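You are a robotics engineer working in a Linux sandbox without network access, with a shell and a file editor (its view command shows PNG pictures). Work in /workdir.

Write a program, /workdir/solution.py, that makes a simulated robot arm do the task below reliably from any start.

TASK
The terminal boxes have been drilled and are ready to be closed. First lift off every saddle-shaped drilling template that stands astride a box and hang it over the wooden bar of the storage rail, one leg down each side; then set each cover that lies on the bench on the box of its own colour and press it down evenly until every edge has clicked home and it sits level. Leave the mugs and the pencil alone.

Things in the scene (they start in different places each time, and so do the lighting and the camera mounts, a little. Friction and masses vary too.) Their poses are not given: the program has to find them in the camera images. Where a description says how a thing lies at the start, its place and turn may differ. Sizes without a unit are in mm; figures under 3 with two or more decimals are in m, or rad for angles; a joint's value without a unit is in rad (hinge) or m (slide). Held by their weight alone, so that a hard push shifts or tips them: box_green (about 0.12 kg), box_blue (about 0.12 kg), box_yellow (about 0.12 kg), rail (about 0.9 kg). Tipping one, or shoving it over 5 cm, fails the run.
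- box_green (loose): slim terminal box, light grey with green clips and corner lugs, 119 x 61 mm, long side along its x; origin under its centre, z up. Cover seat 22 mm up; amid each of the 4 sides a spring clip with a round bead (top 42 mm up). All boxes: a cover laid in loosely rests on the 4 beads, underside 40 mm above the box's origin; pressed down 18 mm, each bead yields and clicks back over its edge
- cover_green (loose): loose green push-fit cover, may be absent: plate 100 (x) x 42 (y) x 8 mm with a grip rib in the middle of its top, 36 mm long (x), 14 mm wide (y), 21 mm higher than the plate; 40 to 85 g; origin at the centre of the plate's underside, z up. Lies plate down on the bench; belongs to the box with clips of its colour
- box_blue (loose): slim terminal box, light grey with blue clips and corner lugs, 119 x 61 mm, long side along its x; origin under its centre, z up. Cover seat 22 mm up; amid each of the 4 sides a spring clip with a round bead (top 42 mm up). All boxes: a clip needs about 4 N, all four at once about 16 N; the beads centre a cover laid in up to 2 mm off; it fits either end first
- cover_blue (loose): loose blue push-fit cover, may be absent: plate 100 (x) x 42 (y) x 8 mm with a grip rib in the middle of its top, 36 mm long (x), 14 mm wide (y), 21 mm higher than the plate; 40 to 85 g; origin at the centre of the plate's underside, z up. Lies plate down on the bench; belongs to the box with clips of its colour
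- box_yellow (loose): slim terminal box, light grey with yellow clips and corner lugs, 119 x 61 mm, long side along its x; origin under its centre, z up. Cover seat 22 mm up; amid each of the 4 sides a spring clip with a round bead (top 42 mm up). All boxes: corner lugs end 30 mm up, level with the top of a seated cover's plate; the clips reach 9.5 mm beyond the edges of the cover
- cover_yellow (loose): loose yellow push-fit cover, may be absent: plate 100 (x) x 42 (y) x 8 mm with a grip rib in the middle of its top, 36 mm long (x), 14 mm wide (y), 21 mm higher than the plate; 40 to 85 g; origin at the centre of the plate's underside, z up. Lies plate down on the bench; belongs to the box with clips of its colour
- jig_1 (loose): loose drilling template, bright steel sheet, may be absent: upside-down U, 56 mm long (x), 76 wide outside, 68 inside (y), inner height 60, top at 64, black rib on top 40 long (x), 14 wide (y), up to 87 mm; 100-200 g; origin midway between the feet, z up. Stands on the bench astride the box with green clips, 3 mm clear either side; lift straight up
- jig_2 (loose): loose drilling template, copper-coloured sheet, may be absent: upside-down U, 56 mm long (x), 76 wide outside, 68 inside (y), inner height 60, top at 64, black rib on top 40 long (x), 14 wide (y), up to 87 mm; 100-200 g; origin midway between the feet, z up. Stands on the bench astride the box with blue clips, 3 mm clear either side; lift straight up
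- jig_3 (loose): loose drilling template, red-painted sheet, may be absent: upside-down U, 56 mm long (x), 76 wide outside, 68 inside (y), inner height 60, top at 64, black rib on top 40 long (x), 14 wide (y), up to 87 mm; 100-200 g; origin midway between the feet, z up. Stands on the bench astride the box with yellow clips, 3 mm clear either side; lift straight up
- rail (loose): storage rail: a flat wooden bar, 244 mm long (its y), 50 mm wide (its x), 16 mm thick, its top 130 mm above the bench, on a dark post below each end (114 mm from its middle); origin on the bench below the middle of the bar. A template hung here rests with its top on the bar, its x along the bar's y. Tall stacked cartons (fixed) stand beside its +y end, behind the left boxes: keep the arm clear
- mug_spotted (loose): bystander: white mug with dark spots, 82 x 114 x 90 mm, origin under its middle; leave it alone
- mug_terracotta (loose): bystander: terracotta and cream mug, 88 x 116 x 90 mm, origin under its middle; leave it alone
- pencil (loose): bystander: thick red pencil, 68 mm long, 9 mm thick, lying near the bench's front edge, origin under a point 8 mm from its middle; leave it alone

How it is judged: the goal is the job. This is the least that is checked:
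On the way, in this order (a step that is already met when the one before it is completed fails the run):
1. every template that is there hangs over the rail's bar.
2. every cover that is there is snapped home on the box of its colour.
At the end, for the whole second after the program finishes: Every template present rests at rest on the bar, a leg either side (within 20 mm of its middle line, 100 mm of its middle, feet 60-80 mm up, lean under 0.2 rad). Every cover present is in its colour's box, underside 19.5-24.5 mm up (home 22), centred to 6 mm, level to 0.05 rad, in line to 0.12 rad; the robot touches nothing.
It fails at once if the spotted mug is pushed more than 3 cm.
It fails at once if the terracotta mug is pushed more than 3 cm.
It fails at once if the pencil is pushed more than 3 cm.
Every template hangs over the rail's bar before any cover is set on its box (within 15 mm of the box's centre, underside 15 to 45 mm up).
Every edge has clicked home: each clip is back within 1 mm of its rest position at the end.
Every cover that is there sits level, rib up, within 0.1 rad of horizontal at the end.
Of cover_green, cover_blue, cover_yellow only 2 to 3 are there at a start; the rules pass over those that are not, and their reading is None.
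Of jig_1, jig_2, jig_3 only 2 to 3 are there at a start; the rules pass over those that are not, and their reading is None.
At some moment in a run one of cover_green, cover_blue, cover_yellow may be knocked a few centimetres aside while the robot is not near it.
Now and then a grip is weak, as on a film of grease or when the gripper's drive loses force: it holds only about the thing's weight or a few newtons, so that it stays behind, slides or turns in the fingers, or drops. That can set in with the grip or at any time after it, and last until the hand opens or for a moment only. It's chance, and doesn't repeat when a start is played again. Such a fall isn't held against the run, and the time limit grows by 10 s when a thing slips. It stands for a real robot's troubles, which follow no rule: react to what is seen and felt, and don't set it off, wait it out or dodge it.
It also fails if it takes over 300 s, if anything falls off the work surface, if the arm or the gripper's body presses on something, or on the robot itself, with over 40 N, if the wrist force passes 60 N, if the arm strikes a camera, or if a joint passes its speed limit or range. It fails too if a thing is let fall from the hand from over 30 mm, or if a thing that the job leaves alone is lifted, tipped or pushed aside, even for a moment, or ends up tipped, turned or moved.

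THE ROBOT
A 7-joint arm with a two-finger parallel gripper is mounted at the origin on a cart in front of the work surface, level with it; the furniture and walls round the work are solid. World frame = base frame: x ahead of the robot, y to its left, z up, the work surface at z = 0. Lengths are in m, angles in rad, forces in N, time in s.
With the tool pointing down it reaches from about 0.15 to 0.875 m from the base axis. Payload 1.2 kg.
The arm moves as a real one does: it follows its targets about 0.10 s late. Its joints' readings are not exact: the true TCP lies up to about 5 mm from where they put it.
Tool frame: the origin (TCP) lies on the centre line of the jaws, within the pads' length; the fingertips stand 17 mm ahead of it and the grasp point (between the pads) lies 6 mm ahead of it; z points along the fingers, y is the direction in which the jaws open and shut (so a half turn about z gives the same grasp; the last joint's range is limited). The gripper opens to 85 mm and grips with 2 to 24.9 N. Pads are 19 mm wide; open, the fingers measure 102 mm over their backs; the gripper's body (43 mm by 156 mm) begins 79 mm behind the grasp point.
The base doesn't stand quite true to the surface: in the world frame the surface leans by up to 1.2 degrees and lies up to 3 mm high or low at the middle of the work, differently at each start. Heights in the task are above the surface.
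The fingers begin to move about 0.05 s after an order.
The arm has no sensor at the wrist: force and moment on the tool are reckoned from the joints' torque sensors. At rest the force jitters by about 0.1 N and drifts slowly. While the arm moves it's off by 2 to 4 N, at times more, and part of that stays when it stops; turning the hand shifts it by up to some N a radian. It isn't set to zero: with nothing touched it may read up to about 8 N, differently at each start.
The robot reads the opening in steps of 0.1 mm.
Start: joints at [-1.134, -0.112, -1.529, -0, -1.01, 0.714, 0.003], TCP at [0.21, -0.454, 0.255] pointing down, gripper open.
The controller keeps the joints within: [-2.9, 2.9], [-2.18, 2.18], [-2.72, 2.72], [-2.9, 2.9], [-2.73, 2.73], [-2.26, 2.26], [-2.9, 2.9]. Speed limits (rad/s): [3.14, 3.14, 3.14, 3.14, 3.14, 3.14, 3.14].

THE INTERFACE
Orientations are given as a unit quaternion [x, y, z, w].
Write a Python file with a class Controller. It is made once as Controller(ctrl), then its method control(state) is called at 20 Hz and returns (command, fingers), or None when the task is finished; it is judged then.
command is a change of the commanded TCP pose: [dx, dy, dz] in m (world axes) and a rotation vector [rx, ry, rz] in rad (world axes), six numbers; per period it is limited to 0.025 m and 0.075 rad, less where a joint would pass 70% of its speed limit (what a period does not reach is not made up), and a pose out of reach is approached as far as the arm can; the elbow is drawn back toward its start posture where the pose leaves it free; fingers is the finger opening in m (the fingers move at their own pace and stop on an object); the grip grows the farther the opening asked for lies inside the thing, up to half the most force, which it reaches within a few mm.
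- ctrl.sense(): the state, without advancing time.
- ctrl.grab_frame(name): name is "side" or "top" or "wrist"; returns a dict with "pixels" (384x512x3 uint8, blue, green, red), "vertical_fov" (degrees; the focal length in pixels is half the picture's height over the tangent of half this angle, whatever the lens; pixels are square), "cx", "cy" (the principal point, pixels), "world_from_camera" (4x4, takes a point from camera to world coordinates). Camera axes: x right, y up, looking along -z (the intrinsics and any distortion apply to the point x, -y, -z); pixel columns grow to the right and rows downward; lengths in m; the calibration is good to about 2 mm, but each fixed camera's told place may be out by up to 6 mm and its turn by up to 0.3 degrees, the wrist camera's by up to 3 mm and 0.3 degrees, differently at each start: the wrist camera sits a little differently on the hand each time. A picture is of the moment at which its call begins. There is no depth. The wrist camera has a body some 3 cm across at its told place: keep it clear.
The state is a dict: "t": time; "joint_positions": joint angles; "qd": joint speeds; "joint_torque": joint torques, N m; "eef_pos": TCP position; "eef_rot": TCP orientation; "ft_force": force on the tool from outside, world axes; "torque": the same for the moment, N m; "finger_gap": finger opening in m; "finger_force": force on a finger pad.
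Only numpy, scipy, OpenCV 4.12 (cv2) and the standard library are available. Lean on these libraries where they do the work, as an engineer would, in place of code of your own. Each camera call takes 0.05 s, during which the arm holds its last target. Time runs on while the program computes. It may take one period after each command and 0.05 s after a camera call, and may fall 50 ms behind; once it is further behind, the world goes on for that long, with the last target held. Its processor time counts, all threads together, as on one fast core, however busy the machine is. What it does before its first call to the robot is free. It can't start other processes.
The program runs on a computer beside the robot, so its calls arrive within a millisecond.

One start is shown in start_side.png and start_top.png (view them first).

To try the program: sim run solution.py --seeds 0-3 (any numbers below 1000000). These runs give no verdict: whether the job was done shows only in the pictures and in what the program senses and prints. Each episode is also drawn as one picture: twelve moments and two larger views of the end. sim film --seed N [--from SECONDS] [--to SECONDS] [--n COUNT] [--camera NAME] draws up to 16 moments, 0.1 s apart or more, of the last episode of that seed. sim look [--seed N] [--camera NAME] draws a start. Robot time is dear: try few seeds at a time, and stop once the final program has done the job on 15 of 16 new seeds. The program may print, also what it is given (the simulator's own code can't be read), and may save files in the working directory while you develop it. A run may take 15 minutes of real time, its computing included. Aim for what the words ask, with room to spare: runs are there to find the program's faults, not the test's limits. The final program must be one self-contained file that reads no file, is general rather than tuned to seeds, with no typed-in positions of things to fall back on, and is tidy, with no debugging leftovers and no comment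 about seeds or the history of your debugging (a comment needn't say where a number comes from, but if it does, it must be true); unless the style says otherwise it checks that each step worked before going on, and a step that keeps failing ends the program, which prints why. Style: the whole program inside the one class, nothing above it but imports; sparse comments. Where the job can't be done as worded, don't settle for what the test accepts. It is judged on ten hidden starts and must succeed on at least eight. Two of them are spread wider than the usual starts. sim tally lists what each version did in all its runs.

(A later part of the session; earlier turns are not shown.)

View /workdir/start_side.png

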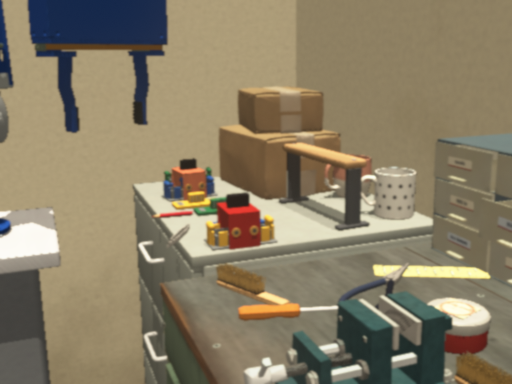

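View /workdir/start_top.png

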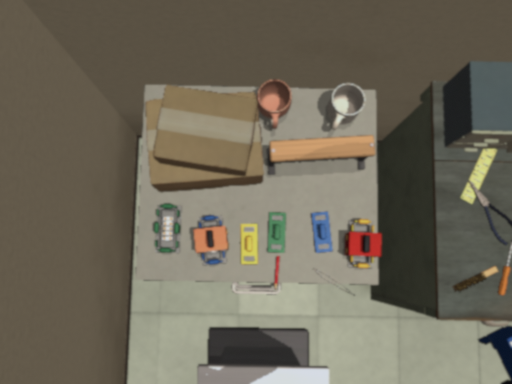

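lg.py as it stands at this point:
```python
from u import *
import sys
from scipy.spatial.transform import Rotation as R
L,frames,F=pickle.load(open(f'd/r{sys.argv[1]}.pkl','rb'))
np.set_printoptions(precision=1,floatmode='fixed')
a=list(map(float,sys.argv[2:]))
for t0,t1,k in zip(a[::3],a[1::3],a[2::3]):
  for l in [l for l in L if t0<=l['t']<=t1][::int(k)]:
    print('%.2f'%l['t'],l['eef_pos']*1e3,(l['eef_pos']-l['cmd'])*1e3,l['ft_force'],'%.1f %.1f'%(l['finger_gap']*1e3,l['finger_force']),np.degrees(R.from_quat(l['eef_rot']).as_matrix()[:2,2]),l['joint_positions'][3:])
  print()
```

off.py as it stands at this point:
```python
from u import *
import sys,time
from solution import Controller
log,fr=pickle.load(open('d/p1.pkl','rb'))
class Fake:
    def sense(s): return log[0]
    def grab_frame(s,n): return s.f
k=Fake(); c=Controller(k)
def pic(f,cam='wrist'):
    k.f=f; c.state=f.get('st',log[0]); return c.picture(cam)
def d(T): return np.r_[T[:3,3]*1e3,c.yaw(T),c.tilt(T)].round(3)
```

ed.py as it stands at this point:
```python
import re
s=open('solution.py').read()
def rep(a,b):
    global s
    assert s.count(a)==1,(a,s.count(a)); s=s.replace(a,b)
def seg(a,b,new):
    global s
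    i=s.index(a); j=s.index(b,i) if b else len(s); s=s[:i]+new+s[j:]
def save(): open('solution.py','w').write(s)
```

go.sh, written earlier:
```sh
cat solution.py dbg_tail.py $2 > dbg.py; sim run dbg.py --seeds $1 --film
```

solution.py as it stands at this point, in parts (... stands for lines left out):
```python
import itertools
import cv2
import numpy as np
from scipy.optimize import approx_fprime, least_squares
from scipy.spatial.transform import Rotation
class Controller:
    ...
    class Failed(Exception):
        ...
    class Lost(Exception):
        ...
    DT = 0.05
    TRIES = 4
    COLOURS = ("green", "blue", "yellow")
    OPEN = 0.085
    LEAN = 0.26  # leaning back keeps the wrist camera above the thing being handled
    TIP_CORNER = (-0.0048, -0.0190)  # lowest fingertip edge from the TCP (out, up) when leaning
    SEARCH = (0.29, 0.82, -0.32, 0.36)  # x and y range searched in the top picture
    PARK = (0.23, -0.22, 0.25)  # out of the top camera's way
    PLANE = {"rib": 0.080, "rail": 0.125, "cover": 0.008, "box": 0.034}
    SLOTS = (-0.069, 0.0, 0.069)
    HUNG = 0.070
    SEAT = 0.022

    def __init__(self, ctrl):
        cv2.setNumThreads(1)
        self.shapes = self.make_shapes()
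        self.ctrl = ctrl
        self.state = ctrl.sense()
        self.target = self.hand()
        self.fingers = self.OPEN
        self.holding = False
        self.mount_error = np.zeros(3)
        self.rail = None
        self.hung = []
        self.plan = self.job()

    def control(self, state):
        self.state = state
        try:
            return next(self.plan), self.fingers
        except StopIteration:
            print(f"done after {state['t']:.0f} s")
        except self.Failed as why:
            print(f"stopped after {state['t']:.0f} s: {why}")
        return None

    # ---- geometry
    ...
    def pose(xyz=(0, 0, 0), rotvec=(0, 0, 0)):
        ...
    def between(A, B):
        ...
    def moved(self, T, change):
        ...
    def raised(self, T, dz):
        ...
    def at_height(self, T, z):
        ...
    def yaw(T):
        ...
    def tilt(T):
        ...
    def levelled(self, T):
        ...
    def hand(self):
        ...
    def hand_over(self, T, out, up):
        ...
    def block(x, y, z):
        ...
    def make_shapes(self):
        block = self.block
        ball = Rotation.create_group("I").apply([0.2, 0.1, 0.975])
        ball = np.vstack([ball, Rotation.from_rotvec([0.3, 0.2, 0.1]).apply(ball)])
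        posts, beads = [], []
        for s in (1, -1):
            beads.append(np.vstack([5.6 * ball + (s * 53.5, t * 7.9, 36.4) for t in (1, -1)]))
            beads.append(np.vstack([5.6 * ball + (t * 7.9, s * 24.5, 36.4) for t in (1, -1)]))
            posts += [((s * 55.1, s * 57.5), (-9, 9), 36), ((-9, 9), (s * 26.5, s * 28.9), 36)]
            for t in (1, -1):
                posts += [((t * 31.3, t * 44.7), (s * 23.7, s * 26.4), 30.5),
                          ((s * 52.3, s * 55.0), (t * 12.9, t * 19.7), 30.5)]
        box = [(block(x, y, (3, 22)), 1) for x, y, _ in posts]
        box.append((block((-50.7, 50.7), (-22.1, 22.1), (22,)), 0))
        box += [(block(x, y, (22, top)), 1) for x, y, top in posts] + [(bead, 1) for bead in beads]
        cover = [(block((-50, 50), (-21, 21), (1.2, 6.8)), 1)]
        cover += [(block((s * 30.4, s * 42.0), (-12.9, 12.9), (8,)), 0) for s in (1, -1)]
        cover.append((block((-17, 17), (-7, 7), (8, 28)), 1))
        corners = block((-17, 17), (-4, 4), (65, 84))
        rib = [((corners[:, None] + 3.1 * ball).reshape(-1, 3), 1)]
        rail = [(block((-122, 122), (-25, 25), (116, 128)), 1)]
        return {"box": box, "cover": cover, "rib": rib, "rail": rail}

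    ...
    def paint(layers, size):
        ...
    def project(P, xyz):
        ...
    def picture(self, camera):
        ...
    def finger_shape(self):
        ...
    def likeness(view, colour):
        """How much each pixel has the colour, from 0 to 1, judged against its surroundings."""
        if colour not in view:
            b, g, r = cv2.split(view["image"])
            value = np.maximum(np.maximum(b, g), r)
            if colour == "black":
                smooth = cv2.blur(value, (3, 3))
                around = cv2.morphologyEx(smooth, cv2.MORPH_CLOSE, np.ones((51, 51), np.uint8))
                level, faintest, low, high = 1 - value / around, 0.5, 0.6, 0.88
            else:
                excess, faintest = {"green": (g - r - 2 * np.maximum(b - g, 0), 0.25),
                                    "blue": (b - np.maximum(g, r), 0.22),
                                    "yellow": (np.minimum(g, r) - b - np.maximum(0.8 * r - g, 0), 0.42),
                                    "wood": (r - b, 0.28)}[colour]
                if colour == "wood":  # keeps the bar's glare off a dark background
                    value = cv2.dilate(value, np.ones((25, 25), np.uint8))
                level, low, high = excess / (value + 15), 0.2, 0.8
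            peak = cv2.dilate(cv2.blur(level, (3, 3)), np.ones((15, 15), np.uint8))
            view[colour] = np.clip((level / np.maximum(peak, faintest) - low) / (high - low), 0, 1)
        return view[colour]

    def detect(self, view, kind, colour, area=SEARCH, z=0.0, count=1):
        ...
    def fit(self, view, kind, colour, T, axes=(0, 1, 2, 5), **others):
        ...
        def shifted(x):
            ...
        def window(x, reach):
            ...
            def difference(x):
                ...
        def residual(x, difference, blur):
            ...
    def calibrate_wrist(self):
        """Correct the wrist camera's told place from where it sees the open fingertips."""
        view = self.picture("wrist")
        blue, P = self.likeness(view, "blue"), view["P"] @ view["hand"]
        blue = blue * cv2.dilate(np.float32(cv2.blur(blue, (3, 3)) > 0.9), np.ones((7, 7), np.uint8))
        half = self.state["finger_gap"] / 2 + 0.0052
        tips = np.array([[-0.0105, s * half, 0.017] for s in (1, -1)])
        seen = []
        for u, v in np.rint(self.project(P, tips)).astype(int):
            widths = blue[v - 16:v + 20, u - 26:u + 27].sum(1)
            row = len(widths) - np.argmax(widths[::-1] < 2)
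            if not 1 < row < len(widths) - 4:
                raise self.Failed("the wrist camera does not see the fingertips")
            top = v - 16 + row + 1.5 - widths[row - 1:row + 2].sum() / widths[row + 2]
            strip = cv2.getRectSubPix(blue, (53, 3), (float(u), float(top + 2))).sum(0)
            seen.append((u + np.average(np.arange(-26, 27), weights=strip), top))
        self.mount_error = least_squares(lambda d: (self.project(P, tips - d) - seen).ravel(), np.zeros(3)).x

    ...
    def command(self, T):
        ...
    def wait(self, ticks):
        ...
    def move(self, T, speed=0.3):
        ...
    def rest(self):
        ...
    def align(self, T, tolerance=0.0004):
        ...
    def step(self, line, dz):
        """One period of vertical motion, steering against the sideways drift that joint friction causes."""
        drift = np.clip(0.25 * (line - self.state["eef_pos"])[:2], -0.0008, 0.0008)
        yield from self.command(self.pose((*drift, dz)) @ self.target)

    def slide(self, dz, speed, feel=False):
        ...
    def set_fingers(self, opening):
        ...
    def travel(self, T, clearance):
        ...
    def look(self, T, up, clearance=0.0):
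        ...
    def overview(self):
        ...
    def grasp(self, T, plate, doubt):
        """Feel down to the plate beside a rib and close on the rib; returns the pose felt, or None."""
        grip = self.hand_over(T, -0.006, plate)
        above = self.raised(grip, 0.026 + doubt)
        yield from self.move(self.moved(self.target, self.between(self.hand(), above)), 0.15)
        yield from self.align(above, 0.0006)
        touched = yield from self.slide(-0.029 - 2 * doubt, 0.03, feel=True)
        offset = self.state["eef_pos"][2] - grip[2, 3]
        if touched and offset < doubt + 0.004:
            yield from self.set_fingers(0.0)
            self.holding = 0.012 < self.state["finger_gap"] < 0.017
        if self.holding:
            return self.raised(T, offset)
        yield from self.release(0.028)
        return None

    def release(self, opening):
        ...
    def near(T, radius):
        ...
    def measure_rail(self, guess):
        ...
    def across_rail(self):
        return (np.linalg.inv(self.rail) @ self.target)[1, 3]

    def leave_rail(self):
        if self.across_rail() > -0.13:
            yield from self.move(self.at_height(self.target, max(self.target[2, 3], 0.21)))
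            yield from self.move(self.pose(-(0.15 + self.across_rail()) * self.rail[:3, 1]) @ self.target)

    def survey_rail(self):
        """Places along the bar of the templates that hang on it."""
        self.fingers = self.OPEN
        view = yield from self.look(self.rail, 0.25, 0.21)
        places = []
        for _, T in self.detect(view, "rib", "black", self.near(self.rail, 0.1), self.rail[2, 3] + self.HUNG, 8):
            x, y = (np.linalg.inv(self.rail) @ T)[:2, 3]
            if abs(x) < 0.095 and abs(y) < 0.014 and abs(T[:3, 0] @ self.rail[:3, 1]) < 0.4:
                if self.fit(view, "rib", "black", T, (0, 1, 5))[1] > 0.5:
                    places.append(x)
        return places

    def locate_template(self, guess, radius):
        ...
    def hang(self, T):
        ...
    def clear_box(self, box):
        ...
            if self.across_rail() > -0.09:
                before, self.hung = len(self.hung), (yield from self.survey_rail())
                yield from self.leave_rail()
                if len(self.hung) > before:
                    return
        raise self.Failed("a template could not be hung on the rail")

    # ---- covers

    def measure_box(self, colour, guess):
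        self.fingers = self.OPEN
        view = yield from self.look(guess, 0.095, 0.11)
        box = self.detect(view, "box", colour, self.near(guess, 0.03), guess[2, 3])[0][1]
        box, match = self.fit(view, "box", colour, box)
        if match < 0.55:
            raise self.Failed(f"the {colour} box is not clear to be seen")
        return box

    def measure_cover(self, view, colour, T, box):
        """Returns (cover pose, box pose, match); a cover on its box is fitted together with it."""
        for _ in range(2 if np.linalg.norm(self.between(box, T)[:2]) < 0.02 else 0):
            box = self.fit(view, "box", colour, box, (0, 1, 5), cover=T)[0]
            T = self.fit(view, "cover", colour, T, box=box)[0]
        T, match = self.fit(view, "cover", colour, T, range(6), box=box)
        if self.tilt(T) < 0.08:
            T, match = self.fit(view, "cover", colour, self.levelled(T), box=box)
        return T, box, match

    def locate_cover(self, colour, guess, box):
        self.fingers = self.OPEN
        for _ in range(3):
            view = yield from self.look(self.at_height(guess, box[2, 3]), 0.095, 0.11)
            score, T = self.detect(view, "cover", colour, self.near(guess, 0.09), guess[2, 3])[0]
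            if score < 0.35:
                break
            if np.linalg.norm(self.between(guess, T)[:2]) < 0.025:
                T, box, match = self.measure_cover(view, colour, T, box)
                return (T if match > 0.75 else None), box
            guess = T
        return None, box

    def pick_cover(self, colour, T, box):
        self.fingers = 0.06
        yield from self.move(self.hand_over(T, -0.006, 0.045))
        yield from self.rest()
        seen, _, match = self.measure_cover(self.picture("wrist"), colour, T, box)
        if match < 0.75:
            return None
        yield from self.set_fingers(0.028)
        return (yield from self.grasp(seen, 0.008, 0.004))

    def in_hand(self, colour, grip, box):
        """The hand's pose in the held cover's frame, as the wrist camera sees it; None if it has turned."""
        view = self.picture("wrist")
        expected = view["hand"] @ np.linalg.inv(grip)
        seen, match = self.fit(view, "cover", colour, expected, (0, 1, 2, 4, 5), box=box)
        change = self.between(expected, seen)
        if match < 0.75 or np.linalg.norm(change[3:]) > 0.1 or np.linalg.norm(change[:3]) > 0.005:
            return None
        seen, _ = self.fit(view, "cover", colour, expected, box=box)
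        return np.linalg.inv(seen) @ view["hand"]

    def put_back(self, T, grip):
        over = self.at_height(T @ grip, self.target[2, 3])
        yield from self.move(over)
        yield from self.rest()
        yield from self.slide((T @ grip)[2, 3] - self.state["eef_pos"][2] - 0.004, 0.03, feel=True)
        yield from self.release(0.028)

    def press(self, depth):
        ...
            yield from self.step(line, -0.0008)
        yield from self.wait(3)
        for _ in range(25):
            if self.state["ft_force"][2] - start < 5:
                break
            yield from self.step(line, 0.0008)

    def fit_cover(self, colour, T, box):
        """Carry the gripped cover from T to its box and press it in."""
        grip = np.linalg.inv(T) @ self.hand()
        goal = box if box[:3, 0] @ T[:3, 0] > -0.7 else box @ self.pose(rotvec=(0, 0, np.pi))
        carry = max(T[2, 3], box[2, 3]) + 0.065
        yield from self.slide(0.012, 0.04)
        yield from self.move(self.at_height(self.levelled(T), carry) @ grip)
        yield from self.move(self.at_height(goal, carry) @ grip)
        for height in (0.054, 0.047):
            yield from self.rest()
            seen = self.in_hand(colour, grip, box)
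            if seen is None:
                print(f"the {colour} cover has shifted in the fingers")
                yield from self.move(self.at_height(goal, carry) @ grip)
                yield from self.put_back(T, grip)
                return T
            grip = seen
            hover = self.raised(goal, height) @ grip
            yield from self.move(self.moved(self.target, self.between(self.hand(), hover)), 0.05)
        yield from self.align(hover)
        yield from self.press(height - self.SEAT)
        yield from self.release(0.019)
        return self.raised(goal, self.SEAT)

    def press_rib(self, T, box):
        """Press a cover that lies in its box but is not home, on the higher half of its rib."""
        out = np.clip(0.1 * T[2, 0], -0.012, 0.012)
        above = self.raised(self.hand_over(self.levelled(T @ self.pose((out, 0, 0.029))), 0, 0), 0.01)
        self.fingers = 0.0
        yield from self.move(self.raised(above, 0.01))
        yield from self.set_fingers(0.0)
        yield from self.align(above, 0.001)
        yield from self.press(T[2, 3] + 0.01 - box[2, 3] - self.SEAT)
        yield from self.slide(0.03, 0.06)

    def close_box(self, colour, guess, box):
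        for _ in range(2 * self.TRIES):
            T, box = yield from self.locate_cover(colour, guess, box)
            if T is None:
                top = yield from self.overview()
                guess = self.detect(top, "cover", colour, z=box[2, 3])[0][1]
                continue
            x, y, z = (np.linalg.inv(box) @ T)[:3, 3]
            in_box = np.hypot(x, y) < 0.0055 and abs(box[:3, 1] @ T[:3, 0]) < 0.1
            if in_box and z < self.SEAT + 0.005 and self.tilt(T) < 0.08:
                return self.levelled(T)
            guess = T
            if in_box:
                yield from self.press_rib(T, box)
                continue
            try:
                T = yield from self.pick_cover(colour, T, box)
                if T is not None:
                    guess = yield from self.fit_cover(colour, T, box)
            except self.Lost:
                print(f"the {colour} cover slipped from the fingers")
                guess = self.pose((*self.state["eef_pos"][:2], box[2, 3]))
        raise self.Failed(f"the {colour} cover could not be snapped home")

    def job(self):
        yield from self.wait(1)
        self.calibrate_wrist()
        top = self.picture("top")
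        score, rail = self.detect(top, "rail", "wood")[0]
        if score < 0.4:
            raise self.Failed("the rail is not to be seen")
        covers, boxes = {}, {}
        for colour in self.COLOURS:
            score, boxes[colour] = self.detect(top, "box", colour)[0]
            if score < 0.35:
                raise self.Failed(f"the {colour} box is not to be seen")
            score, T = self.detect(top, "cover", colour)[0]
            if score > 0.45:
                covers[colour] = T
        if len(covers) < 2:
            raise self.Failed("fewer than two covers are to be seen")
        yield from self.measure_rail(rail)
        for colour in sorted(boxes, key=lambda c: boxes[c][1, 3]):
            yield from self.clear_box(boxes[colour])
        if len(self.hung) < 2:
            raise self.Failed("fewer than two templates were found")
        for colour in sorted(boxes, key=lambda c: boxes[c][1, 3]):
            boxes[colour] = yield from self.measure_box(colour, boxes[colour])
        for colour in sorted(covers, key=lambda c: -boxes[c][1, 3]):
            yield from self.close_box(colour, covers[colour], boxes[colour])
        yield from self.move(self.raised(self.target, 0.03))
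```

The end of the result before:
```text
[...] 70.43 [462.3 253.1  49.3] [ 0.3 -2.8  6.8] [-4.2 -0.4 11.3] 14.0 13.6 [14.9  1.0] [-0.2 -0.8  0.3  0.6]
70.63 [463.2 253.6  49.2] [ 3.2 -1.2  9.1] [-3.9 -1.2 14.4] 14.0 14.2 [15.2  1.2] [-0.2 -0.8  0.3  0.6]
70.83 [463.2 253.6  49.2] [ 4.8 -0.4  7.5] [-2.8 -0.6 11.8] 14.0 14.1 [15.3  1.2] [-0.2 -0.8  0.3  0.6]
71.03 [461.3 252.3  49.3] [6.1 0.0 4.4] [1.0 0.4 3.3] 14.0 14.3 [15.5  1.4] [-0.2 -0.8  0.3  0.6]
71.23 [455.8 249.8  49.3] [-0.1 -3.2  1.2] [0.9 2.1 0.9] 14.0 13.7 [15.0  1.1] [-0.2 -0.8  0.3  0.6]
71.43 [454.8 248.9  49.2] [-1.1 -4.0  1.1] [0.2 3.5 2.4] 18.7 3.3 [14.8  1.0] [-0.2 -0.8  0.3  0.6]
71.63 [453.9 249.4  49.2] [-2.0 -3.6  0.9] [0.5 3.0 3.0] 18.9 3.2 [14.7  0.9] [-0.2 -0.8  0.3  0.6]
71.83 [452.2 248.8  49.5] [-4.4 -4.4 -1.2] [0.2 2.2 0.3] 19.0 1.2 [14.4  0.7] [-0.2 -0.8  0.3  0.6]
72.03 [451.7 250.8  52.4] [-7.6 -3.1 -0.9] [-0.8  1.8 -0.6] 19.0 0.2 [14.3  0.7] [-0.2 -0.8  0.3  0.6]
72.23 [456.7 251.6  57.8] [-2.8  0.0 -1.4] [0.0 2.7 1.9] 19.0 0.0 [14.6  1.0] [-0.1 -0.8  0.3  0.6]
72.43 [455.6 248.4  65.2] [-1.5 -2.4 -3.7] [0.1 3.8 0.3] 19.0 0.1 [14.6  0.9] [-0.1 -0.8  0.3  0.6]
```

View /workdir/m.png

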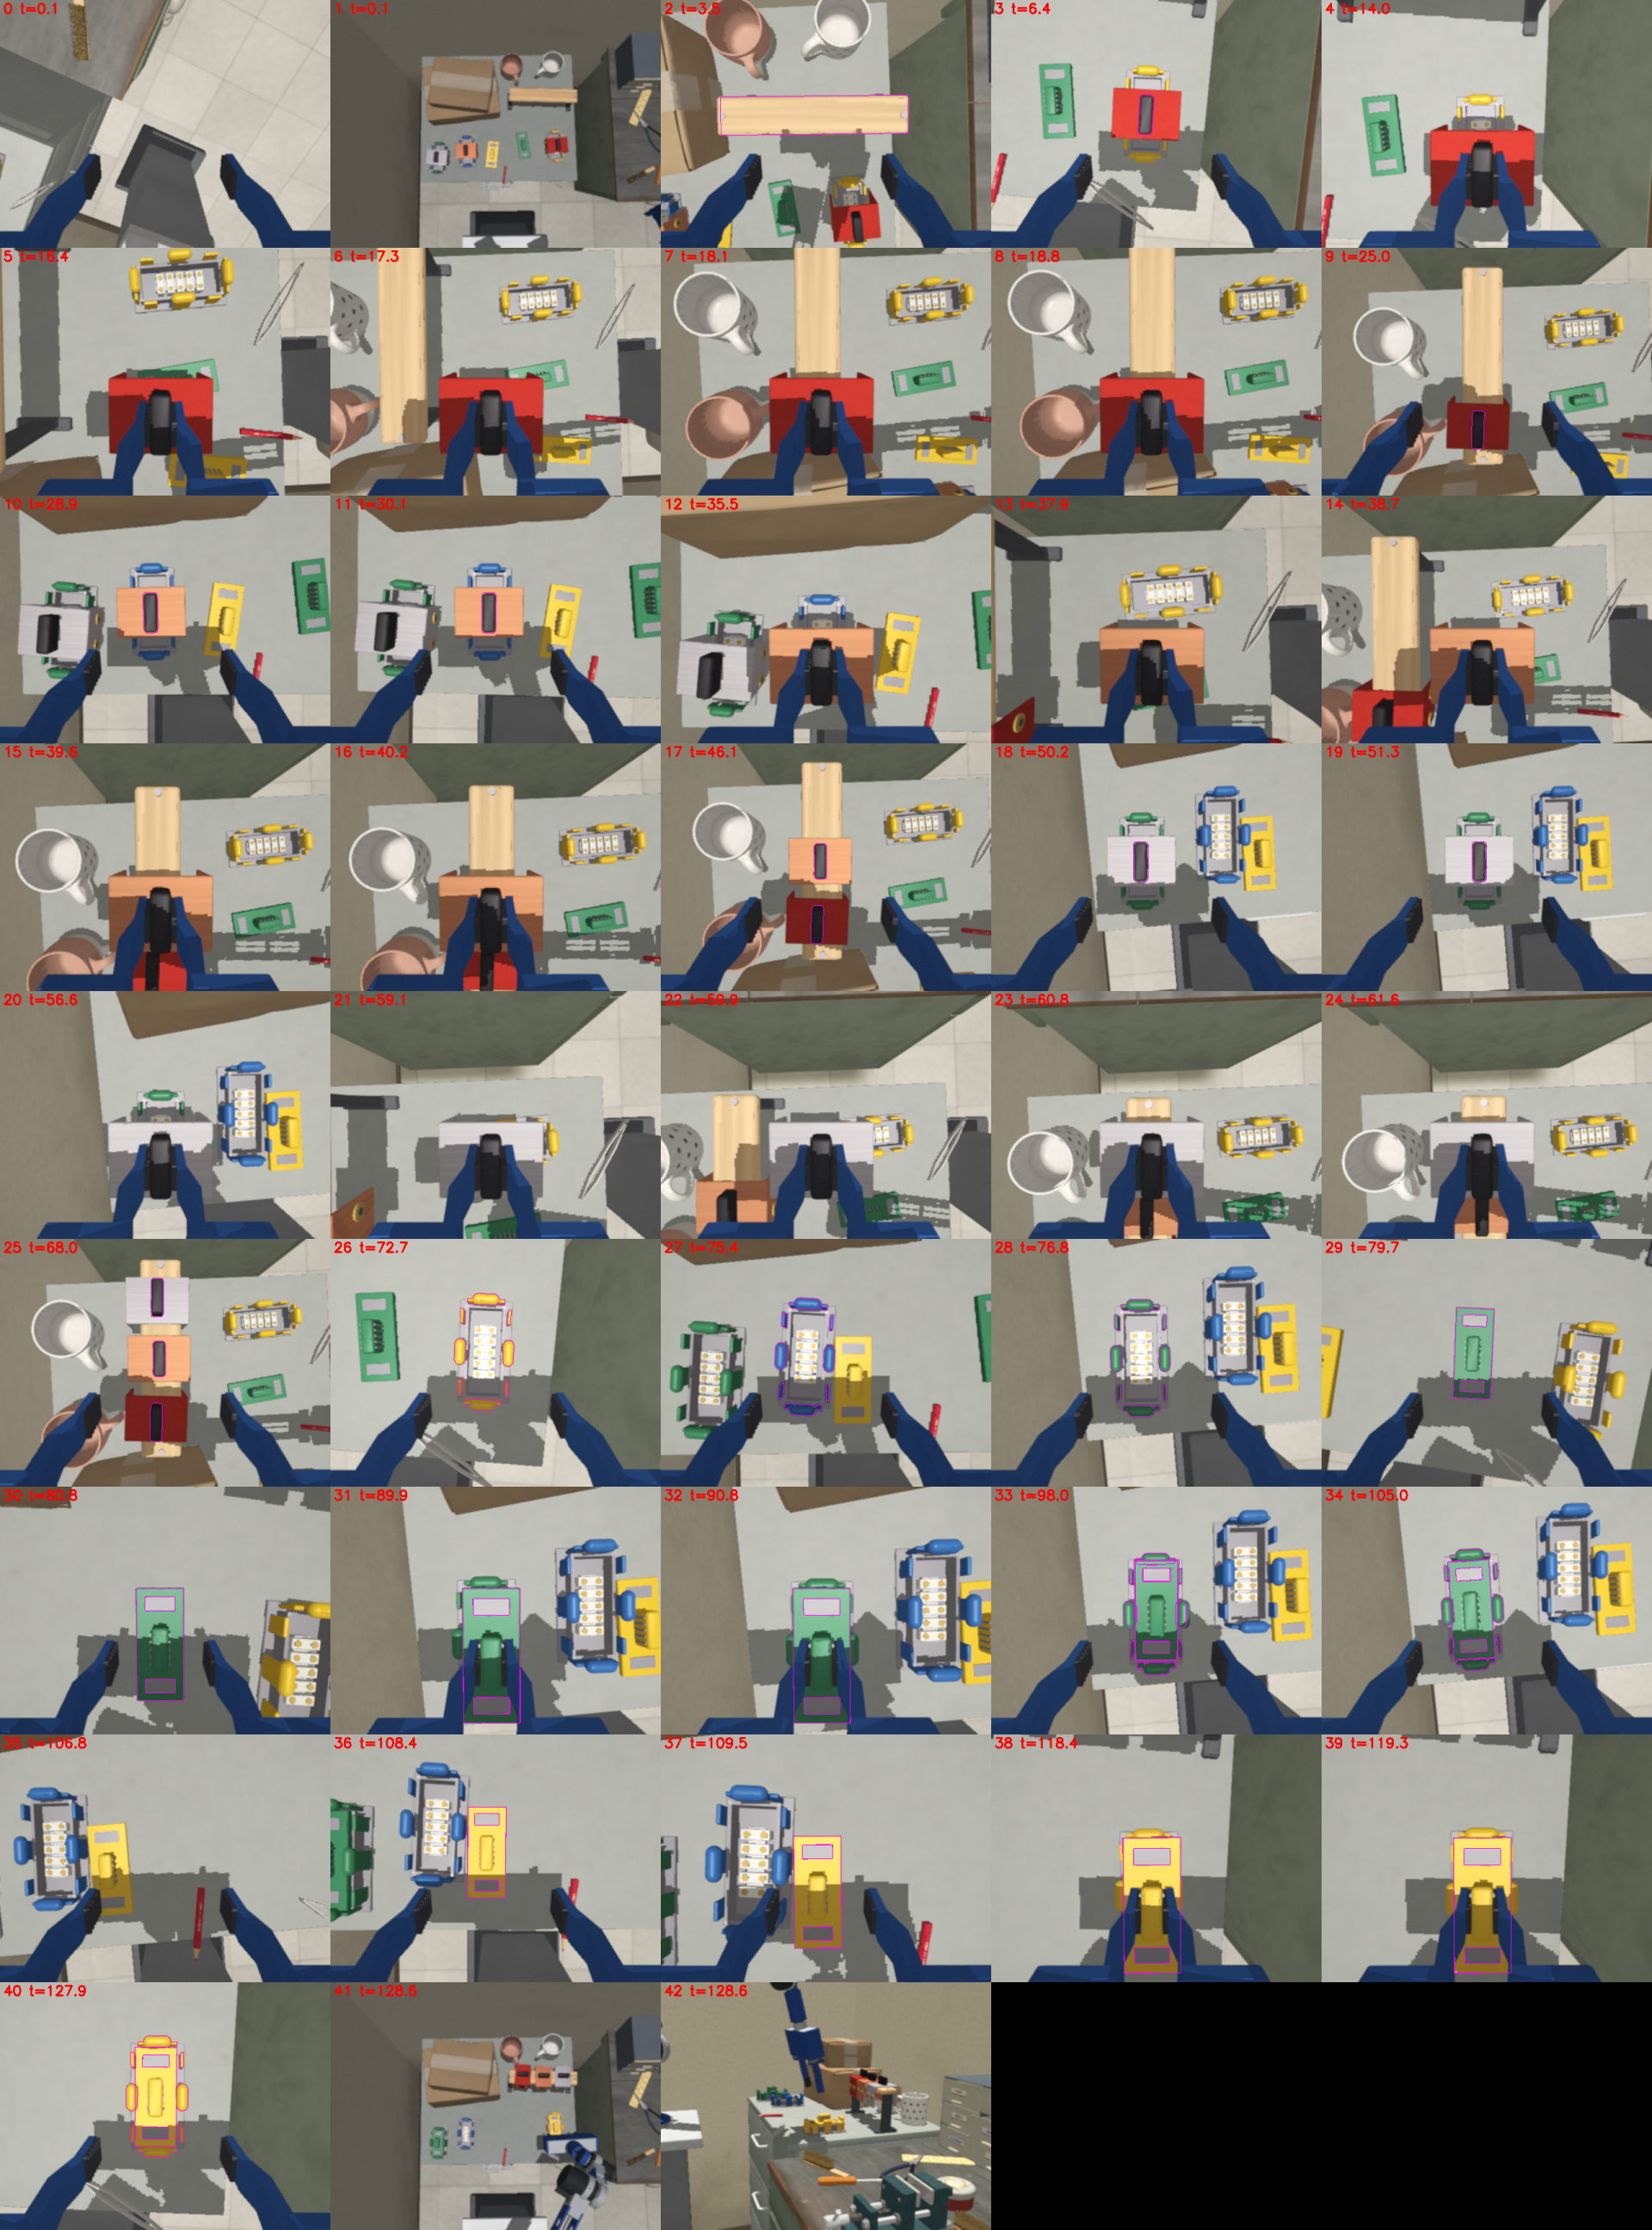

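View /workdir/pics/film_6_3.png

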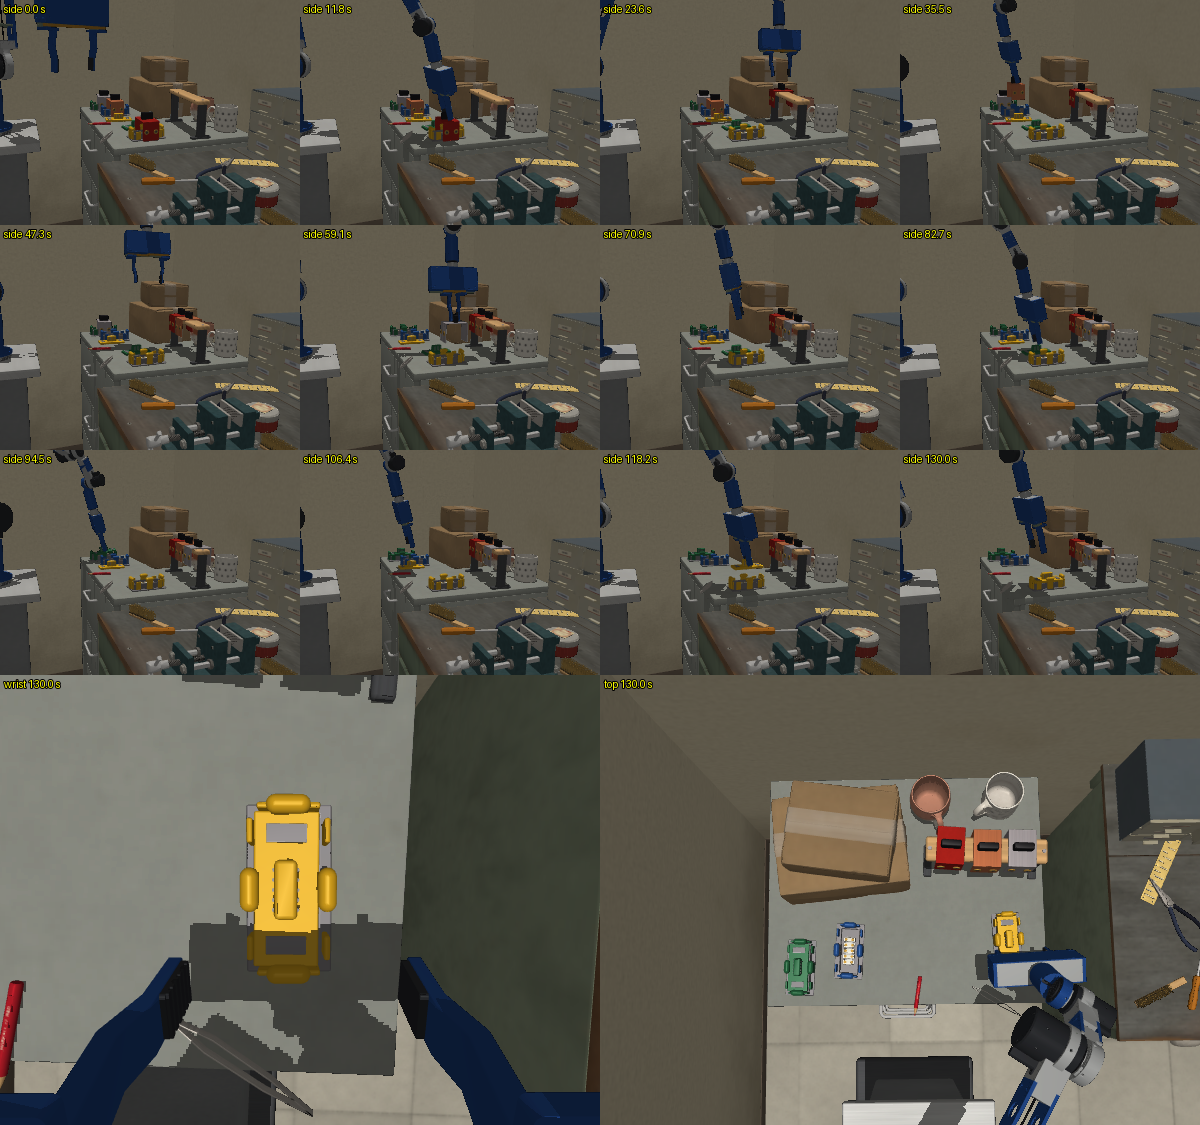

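```bash
cd /workdir; python3 lg.py 3_822 85.5 95.5 6; cat > t4.py <<'E'
from off import *
import glob
for fn in sorted(glob.glob('d/r[1-9]*.pkl')):
    L,frames,F=pickle.load(open(fn,'rb')); print(fn)
    boxes={}; rail=None
    for n,(i,kind,col,T,m) in enumerate(F):
        f=frames[i]; c.mount_error=f['me']
        if kind=='rail': rail=T
        if kind=='rib' and T[2,3]>.05 and rail is not None:
            v=pic(f); v['free'][140:]=0; print(' rail90',(c.fit(v,'rail','wood',rail,(1,5))[0][:3,3]-rail[:3,3])*1e3); rail=None
        if kind=='box' and col not in boxes: boxes[col]=T
        if kind=='cover' and .012<f['st']['finger_gap']<.016 and F[n+1][0]!=i:
            B,m=c.fit(pic(f),'box',col,boxes[col],(0,1,5),cover=T); print('  ',col,c.between(boxes[col],B)[[0,1,5]]*1e3,m)
E
python3 t4.py
```

```text
85.52 [487.5 -74.1  20.2] [-1.8 -2.7 -0.6] [-4.7  0.9  9.4] 28.0 4.0 [14.7  1.9] [ 0.1 -0.8  0.2 -0.4]
85.82 [485.7 -75.7  20.5] [-3.7 -4.2 -0.3] [-1.4  0.6  1.1] 14.0 13.1 [14.6  1.8] [ 0.1 -0.8  0.2 -0.4]
86.12 [485.7 -73.7  22.4] [-4.1 -1.4 -1.0] [-1.3  0.3 -0.7] 14.0 8.8 [14.5  1.9] [ 0.1 -0.8  0.2 -0.4]
86.42 [486.7 -75.7  30.0] [-1.2  0.1  0.3] [-1.3  2.2 -0.6] 14.0 8.8 [14.7  1.9] [ 0.1 -0.8  0.2 -0.4]
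86.72 [484.5 -77.9  41.4] [-2.4 -2.1 -9.4] [-1.3  0.7 -2.0] 14.0 8.8 [14.7  1.8] [ 0.1 -0.8  0.2 -0.4]
87.02 [484.9 -78.1  80.7] [-0.7 -2.3 -3.9] [-1.1  1.3 -1.0] 14.0 8.8 [15.1  1.8] [ 0.1 -0.8  0.3 -0.4]
87.32 [483.6 -77.5  90.4] [  0.4 -17.8   4.8] [-0.1 -0.9 -0.2] 14.0 8.8 [15.1  1.2] [ 0.1 -0.9  0.3 -0.4]
87.62 [478.0 -30.4  90.8] [  3.0 -27.0   5.2] [-1.0 -1.3 -0.3] 14.0 8.8 [15.2  1.0] [ 0.0 -0.9  0.3 -0.2]
87.92 [467.6  47.3  90.9] [  4.5 -30.9   5.3] [-0.2  0.2 -2.6] 14.0 8.8 [15.2  0.5] [-0.0 -0.9  0.3  0.1]
88.22 [451.9 134.0  88.3] [  0.9 -27.9   2.7] [ 1.3  0.9 -1.4] 14.0 8.8 [15.0 -0.3] [-0.1 -0.9  0.3  0.4]
88.52 [441.0 205.9  88.4] [ -0.9 -17.9   2.9] [ 1.5  1.2 -0.3] 14.0 8.8 [15.0 -0.9] [-0.2 -0.9  0.3  0.7]
88.82 [435.8 242.2  88.4] [-2.9 -4.5  2.8] [-1.0 -0.6 -2.1] 14.0 8.8 [15.0 -1.3] [-0.2 -0.8  0.3  0.8]
89.12 [436.7 243.8  88.0] [-1.9 -2.9  2.4] [-0.5 -0.3 -1.8] 14.0 8.8 [15.0 -1.5] [-0.2 -0.8  0.3  0.8]
89.42 [437.8 242.7  88.0] [-0.8 -4.0  2.4] [-1.1 -0.7 -1.8] 14.0 8.8 [15.0 -1.5] [-0.2 -0.8  0.3  0.8]
89.72 [436.9 244.1  88.0] [-1.7 -2.6  2.4] [-0.8 -0.3 -0.9] 14.0 8.8 [15.0 -1.5] [-0.2 -0.8  0.3  0.8]
90.13 [436.8 244.7  87.2] [-2.8 -3.1  4.7] [-0.8 -0.1 -0.5] 14.0 8.8 [14.9 -1.5] [-0.2 -0.8  0.3  0.8]
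90.43 [439.4 248.6  76.7] [-3.0 -2.6  3.6] [-1.7  0.9  1.1] 14.0 8.8 [14.6 -1.3] [-0.2 -0.8  0.3  0.8]
90.73 [440.5 248.9  75.5] [-1.9 -2.2  2.4] [-0.7  0.1  1.1] 14.0 8.8 [14.6 -1.2] [-0.2 -0.8  0.3  0.8]
91.08 [442.6 250.6  73.7] [ 0.2 -0.3  7.7] [-1.0  0.6  0.3] 14.0 8.8 [14.8 -1.0] [-0.2 -0.8  0.3  0.8]
91.38 [441.1 249.2  69.4] [-1.3 -1.8  3.3] [-0.8  0.0 -0.2] 14.0 8.8 [14.7 -1.2] [-0.2 -0.8  0.3  0.8]
91.68 [440.8 248.8  68.6] [-1.6 -2.2  3.4] [-0.5 -0.3 -0.3] 14.0 8.8 [14.6 -1.2] [-0.2 -0.8  0.3  0.8]
91.98 [440.6 248.6  64.2] [-2.1 -2.7  3.8] [-0.6 -0.0 -1.0] 14.0 8.8 [14.6 -1.3] [-0.2 -0.8  0.3  0.8]
92.28 [441.7 248.5  60.9] [-0.9 -3.0  5.3] [-2.6 -1.1  4.2] 14.0 9.3 [14.7 -1.3] [-0.2 -0.8  0.3  0.8]
92.58 [441.0 248.9  56.1] [ 0.7 -2.2  5.2] [1.2 0.6 0.5] 14.0 8.5 [14.8 -1.2] [-0.2 -0.8  0.3  0.8]
92.88 [438.8 248.7  50.8] [-3.6 -2.6  4.7] [-4.3 -1.3 13.3] 14.0 11.4 [14.5 -1.3] [-0.2 -0.8  0.3  0.8]
93.18 [442.5 250.1  50.9] [-0.3 -0.5  9.6] [-6.9 -4.0 21.9] 14.0 23.0 [14.9 -1.2] [-0.2 -0.8  0.3  0.8]
93.48 [442.7 250.3  50.7] [ 2.5  1.7 14.2] [-9.5 -5.0 26.9] 14.0 26.5 [15.2 -1.2] [-0.2 -0.8  0.3  0.8]
93.78 [442.6 250.1  50.4] [ 4.2  2.9 17.2] [-9.8 -5.7 31.1] 14.0 28.7 [15.7 -0.9] [-0.2 -0.8  0.3  0.8]
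94.08 [442.5 250.0  50.5] [ 6.3  4.4 13.2] [-6.4 -3.7 25.1] 14.0 28.3 [15.8 -0.7] [-0.2 -0.8  0.3  0.8]
94.38 [442.1 249.6  51.0] [8.2 5.6 9.0] [-1.4 -1.3 12.0] 14.0 25.5 [16.0 -0.2] [-0.2 -0.8  0.3  0.8]
94.68 [438.4 248.0  51.1] [4.9 4.7 4.3] [1.2 1.3 4.8] 14.0 24.0 [15.7 -0.3] [-0.2 -0.8  0.3  0.8]
94.98 [434.9 243.9  51.5] [-1.5 -0.9  1.4] [0.3 1.0 5.1] 16.5 3.4 [14.9 -1.0] [-0.2 -0.8  0.3  0.8]
95.28 [433.7 242.0  51.5] [-2.7 -2.7  1.2] [1.0 2.0 3.1] 19.0 2.5 [14.5 -1.3] [-0.2 -0.8  0.3  0.8]

d/r1_1028.pkl
 rail90 [-1.6136 -0.0584  0.    ]
   yellow [0.1021 0.3743 1.8128] 0.9507856
   yellow [0.097  0.3245 1.748 ] 0.96054643
   green [0.0678 0.2597 1.1993] 0.94266284
   green [0.0193 0.3026 0.3176] 0.96164036
   blue [ 0.2159  0.375  -0.1788] 0.94454503
   blue [0.207  0.2486 1.5274] 0.95155925
d/r2_1202.pkl
 rail90 [-0.8436 -0.0032  0.    ]
   blue [ 0.4953  0.3311 -1.7249] 0.96484196
   blue [ 0.4594  0.2681 -2.454 ] 0.9628061
   green [ 0.1478  0.2921 -2.6541] 0.94966537
   green [ 0.2011  0.2337 -1.8685] 0.9549832
   yellow [ 0.3961  0.3172 -1.9487] 0.9581374
   yellow [ 0.3426  0.2625 -3.865 ] 0.9659702
d/r3_822.pkl
 rail90 [-1.1523  0.0553 -0.    ]
   green [-0.0382  0.3947 -2.501 ] 0.9033305
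   green [-0.1118  0.1754 -0.0871] 0.8995663
   yellow [0.0054 0.3079 4.6399] 0.9429926
   yellow [0.0353 0.1772 2.7827] 0.9478389
```

```bash
cd /workdir; cat > e4.py <<'E'
from ed import *
rep("0.25 * (line - self.state[\"eef_pos\"])[:2], -0.0008, 0.0008","0.08 * (line - self.state[\"eef_pos\"])[:2], -0.0003, 0.0003")
rep("[-0.0105, s * half, 0.017]","[-0.0100, s * half, 0.0143]")
rep("(-122, 122), (-25, 25), (116, 128)","(-122, 122), (-24.6, 24.6), (116, 128)")
rep("0.5, 0.6, 0.88","0.45, 0.55, 0.8")
rep("    SLOTS = (-0.069, 0.0, 0.069)\n","    PITCH = 0.069  # spacing of the templates along the bar\n")
rep("        self.hung = []\n","        self.hung = []\n        self.boxes = {}\n")
seg("    def survey_rail","    def hang(",'''    def slot(self, along):
        return self.rail @ self.pose((along, 0, self.HUNG))

    def check_rail(self, along):
        """Look at the bar: the earlier templates must still hang; tells whether one hangs at along too."""
        self.fingers = self.OPEN
        view = yield from self.look(self.rail, 0.25, 0.21)
        places = []
        for expected in self.hung + [along]:
            slot = self.slot(expected)
            T = self.detect(view, "rib", "black", self.near(slot, 0.025), slot[2, 3])[0][1]
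            T, match = self.fit(view, "rib", "black", T, (0, 1, 5))
            x, y = (np.linalg.inv(self.rail) @ T)[:2, 3]
            if match < 0.45 or abs(x) > 0.097 or abs(y) > 0.014 or abs(T[:3, 0] @ self.rail[:3, 1]) > 0.4:
                break
            places.append(x)
        if len(places) < len(self.hung):
            raise self.Failed("a template has left its place on the rail")
        added, self.hung = len(places) > len(self.hung), places
        yield from self.leave_rail()
        return added

    def locate_template(self, guess, radius):
        self.fingers = self.OPEN
        for _ in range(3):
            view = yield from self.look(guess, 0.145, 0.16)
            matches = self.detect(view, "rib", "black", self.near(guess, radius), count=3 if radius > 0.04 else 1)
            T, match = max((self.fit(view, "rib", "black", T, (0, 1, 5)) for _, T in matches), key=lambda m: m[1])
            if match < 0.5:
                return None
            if np.linalg.norm(self.between(guess, T)[:2]) < 0.012:
                break
            guess, radius = T, 0.02
        return T

''')
seg("    def hang(","    # ---- covers",'''    def hang(self, T, slot):
        """Carry the gripped template from T to its slot on the bar and let go of it there."""
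        grip = np.linalg.inv(T) @ self.hand()
        yield from self.slide(0.048, 0.04)
        yield from self.move(self.raised(self.target, 0.022))
        yield from self.move(self.at_height(slot, T[2, 3] + 0.07) @ self.pose((0, -0.15, 0)) @ grip)
        yield from self.move(slot @ self.pose((0, -0.095, 0.088)) @ grip)
        over = self.raised(slot, 0.088) @ grip
        yield from self.move(over)
        yield from self.align(over, 0.002)
        if not (yield from self.slide(-0.06, 0.06, feel=True)):
            yield from self.slide(-0.05, 0.025, feel=True)
        yield from self.release(0.026)

    def clear_box(self, colour):
        """Take the template off this box, if one stands on it."""
        if (yield from self.measure_box(colour, 0.145)):
            return
        guess, radius = self.boxes[colour], 0.025
        along = min(self.hung[-1] + self.PITCH, 0.088) if self.hung else -self.PITCH
        for _ in range(self.TRIES):
            T = yield from self.locate_template(guess, radius)
            if T is None:
                raise self.Failed(f"the template of the {colour} box is not to be found upright")
            guess, self.fingers = T, 0.034
            try:
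                T = yield from self.grasp(T, 0.064, 0.016)
                if T is None:
                    continue
                yield from self.hang(T, self.slot(along))
            except self.Lost:
                print("a template slipped from the fingers")
            guess, radius = self.pose((*self.state["eef_pos"][:2], 0), (0, 0, self.yaw(-self.target))), 0.08
            if self.across_rail() > -0.09 and (yield from self.check_rail(along)):
                return
        raise self.Failed(f"the template of the {colour} box could not be hung on the rail")

''')
seg("    def measure_box","    def measure_cover",'''    def measure_box(self, colour, up):
        """Tells whether the box lies open, and if so updates its pose."""
        self.fingers = self.OPEN
        guess = self.boxes[colour]
        view = yield from self.look(guess, up, up + 0.015)
        box = self.detect(view, "box", colour, self.near(guess, 0.04), guess[2, 3])[0][1]
        box, match = self.fit(view, "box", colour, box)
        if match > 0.72:
            self.boxes[colour] = box
        return match > 0.72

''')
rep("self.hand_over(T, -0.006, 0.045)","self.hand_over(T, -0.006, 0.052)")
rep("        yield from self.set_fingers(0.028)\n","        self.fingers = 0.024\n")
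rep("""        yield from self.release(0.028)
        return None""","""        yield from self.release(0.024)
        return None""")
rep('''"""The hand's pose in the held cover's frame, as the wrist camera sees it; None if it has turned."""''','''"""Returns (hand pose in the held cover's frame, box pose below); the first is None if it has turned."""''')
rep("""            return None
        seen, _ = self.fit(view, "cover", colour, expected, box=box)
        return np.linalg.inv(seen) @ view["hand"]""","""            return None, box
        seen, _ = self.fit(view, "cover", colour, expected, box=box)
        box, _ = self.fit(view, "box", colour, box, (0, 1, 5), cover=seen)
        return np.linalg.inv(seen) @ view["hand"], box""")
seg("    def fit_cover","    def press_rib",'''    def fit_cover(self, colour, T, box):
        """Carry the gripped cover from T to its box and press it in; returns where it was left."""
        grip = np.linalg.inv(T) @ self.hand()
        carry = max(T[2, 3], box[2, 3]) + 0.065
        yield from self.slide(0.012, 0.04)
        for other in self.boxes.values():  # step out from under the beads of a box right beside it
            x, y, z = (np.linalg.inv(other) @ T)[:3, 3]
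            if abs(x) < 0.07 and 0.04 < abs(y) < 0.06 and z < 0.01:
                T = self.pose(0.005 * np.sign(y) * other[:3, 1]) @ T
                yield from self.move(self.pose(0.005 * np.sign(y) * other[:3, 1]) @ self.target)
        yield from self.move(self.at_height(self.levelled(T), carry) @ grip)
        yield from self.move(self.at_height(box, carry) @ grip)
        for height in (0.054, 0.047):
            yield from self.rest()
            seen, box = self.in_hand(colour, grip, box)
            if seen is None:
                print(f"the {colour} cover has shifted in the fingers")
                yield from self.move(self.at_height(box, carry) @ grip)
                yield from self.put_back(T, grip)
                return T
            grip = seen
            hover = self.raised(box, height) @ grip
            yield from self.move(self.moved(self.target, self.between(self.hand(), hover)), 0.05)
        yield from self.align(hover, 0.0006)
        yield from self.press(height - self.SEAT)
        yield from self.release(0.019)
        return self.raised(box, self.SEAT)

''')
rep("    def close_box(self, colour, guess, box):\n","    def close_box(self, colour, guess):\n        box = self.boxes[colour]\n")
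rep("                return self.levelled(T)\n","                return\n")
seg("        covers, boxes = {}, {}",None,'''        covers = {}
        for colour in self.COLOURS:
            score, self.boxes[colour] = self.detect(top, "box", colour)[0]
            if score < 0.35:
                raise self.Failed(f"the {colour} box is not to be seen")
            score, T = self.detect(top, "cover", colour)[0]
            if score > 0.45:
                covers[colour] = T
        if len(covers) < 2:
            raise self.Failed("fewer than two covers are to be seen")
        yield from self.measure_rail(rail)
        right_to_left = sorted(self.COLOURS, key=lambda c: self.boxes[c][1, 3])
        for colour in right_to_left:
            yield from self.clear_box(colour)
        for colour in right_to_left:
            if not (yield from self.measure_box(colour, 0.095)):
                raise self.Failed(f"the {colour} box does not lie open")
        for colour in reversed(right_to_left):
            if colour in covers:
                yield from self.close_box(colour, covers[colour])
        yield from self.move(self.raised(self.target, 0.03))
''')
save()
E
python3 e4.py; rm extra; mkdir old; mv d/r* old/
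cat > sm.py <<'E'
import sys,re,glob,pickle,numpy as np
for fn in sorted(glob.glob('d/r*.txt'),key=lambda f:int(f[3:].split('_')[0]))[int(sys.argv[1]):]:
    t=open(fn).read().split('\n'); print(fn,t[0][7:],t[-2])
    M=lambda pat:' '.join(re.search(r' m (\S+)',l).group(1) for l in t if re.search(pat,l))
    print('  rail',[l.split()[6:9] for l in t if 'rail wood' in l],'rib',M('rib black'),'| box',M(r'box \w+ 4'),'| mincov',min(M('cover').split() or ['-']))
    print('  grasp',' '.join(l.split()[3] for l in t if 'grasp' in l),'| railtouch',' '.join(l.split()[-1] for l in t if 'slide -0.05 ' in l))
    for l in t:
        if 'press' in l: print('   ',l[:200])
E
sh go.sh 20; sh go.sh 11; sh go.sh 23;  sh go.sh 4; python3 sm.py 0
```

```text
seed 20: ran (114.44 s, 1.34 s of it while the program computed)
  peaks (forces smoothed over 0.04 s; joint_speed as a share of its limit): {'wrist_N': 19.21, 'joint_speed': 0.51}
  printed:
    done after 113 s
    log 0_1381 minforce 4.2
seed 20 drawn, picture: /workdir/pics/film_7_20.png
1 run
seed 11: ran (213.52 s, 2.82 s of it while the program computed)
  peaks (forces smoothed over 0.04 s; joint_speed as a share of its limit): {'wrist_N': 35.38, 'joint_speed': 0.5}
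  printed:
    the yellow cover has shifted in the fingers
    the yellow cover has shifted in the fingers
    done after 212 s
    log 1_1705 minforce 11.8
seed 11 drawn, picture: /workdir/pics/film_8_11.png
1 run
seed 23: ran (119.32 s, 1.43 s of it while the program computed)
  peaks (forces smoothed over 0.04 s; joint_speed as a share of its limit): {'wrist_N': 19.29, 'joint_speed': 0.49}
  printed:
    done after 118 s
    log 2_1045 minforce 12.6
seed 23 drawn, picture: /workdir/pics/film_9_23.png
1 run
seed 4: ran (136.31 s, 1.76 s of it while the program computed)
  peaks (forces smoothed over 0.04 s; joint_speed as a share of its limit): {'wrist_N': 24.81, 'joint_speed': 0.5}
  printed:
    done after 135 s
    log 3_852 minforce 5.3
seed 4 drawn, picture: /workdir/pics/film_10_4.png
1 run
d/r0_1381.txt mount [ 0.58 -0.36  0.86]  113.0 end
  rail [['666.2', '-128.6', '0.4']] rib 0.91 0.89 0.87 0.90 0.89 0.87 0.90 0.89 0.89 | box 0.53 0.50 0.52 0.91 0.87 0.89 | mincov 0.96
  grasp 0.4 -4.2 -5.8 0.3 1.0 | railtouch 154.3] ] 155.8]
      94.0 press 70:0 69:0 67:0 65:1 63:0 63:6 63:9 63:11 62:13 61:13 59:6 55:3 52:3 49:-2 45:1 45:7 45:13 45:16 45:19 45:19 45:17 45:15 45:9 45:4
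     109.7 press 76:0 76:-0 75:-0 74:-0 72:-0 70:2 70:5 70:8 70:10 69:10 68:9 64:3 61:3 58:2 52:3 52:5 52:11 52:15 52:17 52:19 52:20 52:19 52:16 52:10 52:5
d/r1_1705.txt mount [-2.19  0.39 -1.35]  212.0 end
  rail [['628.4', '-139.9', '-4.2']] rib 0.84 0.85 0.84 0.85 0.86 0.83 0.85 0.87 0.88 | box 0.46 0.55 0.53 0.87 0.94 0.92 | mincov 0.64
  grasp -3.7 -6.5 -7.5 0.024045 5.5 4.8 0.7 1.1 0.2 -1.4 | railtouch 149.5] 149.8] 150.1]
     144.9 press 68:0 67:-0 65:-0 63:0 61:1 60:5 59:9 59:10 59:13 58:13 56:9 52:3 49:4 47:3 43:-1 42:5 42:13 42:16 42:19 42:18 42:17 42:14 42:11 42:8 42:4
     161.7 press 67:0 66:0 66:0 65:1 63:1 61:4 61:8 60:11 60:12 59:13 58:12 55:3 51:4 49:5 45:-1 43:3 43:15 42:18 42:19 42:18 43:14 43:10 43:7
     179.4 press 71:0 70:-0 69:-0 69:0 67:0 65:0 64:5 63:7 63:10 63:12 62:12 60:7 56:5 54:6 54:12 54:16 53:20 53:23 53:26 53:27 53:28 53:28 53:32 53:34 53:34 53:30 53:27 53:26 53:21 53:17 53:13 53:8 54:6 
     200.7 press 70:0 69:0 69:0 68:0 66:1 65:5 64:8 62:6 59:6 56:6 54:6 54:13 54:17 54:19 54:21 54:24 53:26 53:28 53:29 53:29 53:32 53:34 53:34 53:31 53:28 53:28 53:21 53:18 53:13 53:9 53:8 53:6 53:6 53:7
     208.6 press 88:0 87:0 85:1 84:-0 82:-0 80:-0 79:-0 77:-0 77:5 76:4 73:1 71:1 68:1 67:1 66:5 66:8 66:10 66:14 66:17 66:19 66:19 66:18 66:13 66:9 66:5
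d/r2_1045.txt mount [-0.3  -0.25  2.22]  117.9 end
  rail [['677.1', '-133.2', '2.3']] rib 0.88 0.84 0.87 0.84 0.89 0.86 0.84 0.89 0.88 | box 0.51 0.46 0.54 0.88 0.91 0.93 | mincov 0.95
  grasp 2.5 -1.3 -2.6 0.5 0.2 | railtouch 155.4] 156.1] 156.9]
      94.4 press 71:0 70:1 68:0 66:-0 65:2 65:7 64:9 64:11 63:12 63:13 59:4 55:3 53:3 49:6 47:-0 47:10 47:13 46:17 46:19 46:19 46:18 46:16 46:13 47:9 47:4
     114.6 press 77:0 76:0 74:-0 72:0 70:1 70:4 69:9 69:11 69:13 68:13 66:9 62:4 59:4 56:1 52:0 52:10 51:15 51:17 51:18 51:18 51:16 51:13 52:9 52:5
d/r3_852.txt mount [ 0.96 -0.46 -2.27]  134.9 end
  rail [['653.0', '-133.3', '-1.4']] rib 0.90 0.88 0.89 0.88 0.87 0.90 0.88 0.87 0.89 | box 0.54 0.52 0.51 0.91 0.90 0.90 | mincov 0.95
  grasp 2.7 2.0 1.3 1.2 0.4 0.6 | railtouch 153.9] ] 153.9]
      96.0 press 77:0 76:-0 74:-0 72:-0 70:-0 69:2 68:5 68:6 67:8 66:5 62:2 59:3 58:9 58:14 58:18 58:20 58:23 58:24 58:26 56:11 50:15 50:17 50:20 50:20 50:19 50:15 50:11 50:8 50:6 50:6 50:5
     113.5 press 77:0 76:0 74:0 71:0 70:1 69:6 69:8 69:11 68:12 67:12 66:8 61:3 59:4 56:1 51:1 51:11 51:16 51:18 51:18 51:18 51:15 51:12 51:8 51:5
     131.1 press 78:0 76:0 75:1 74:5 74:9 74:11 73:13 72:11 68:6 65:4 64:11 63:11 60:5 57:4 56:5 55:11 55:16 55:19 55:16 55:16 55:14 55:9 55:5
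```

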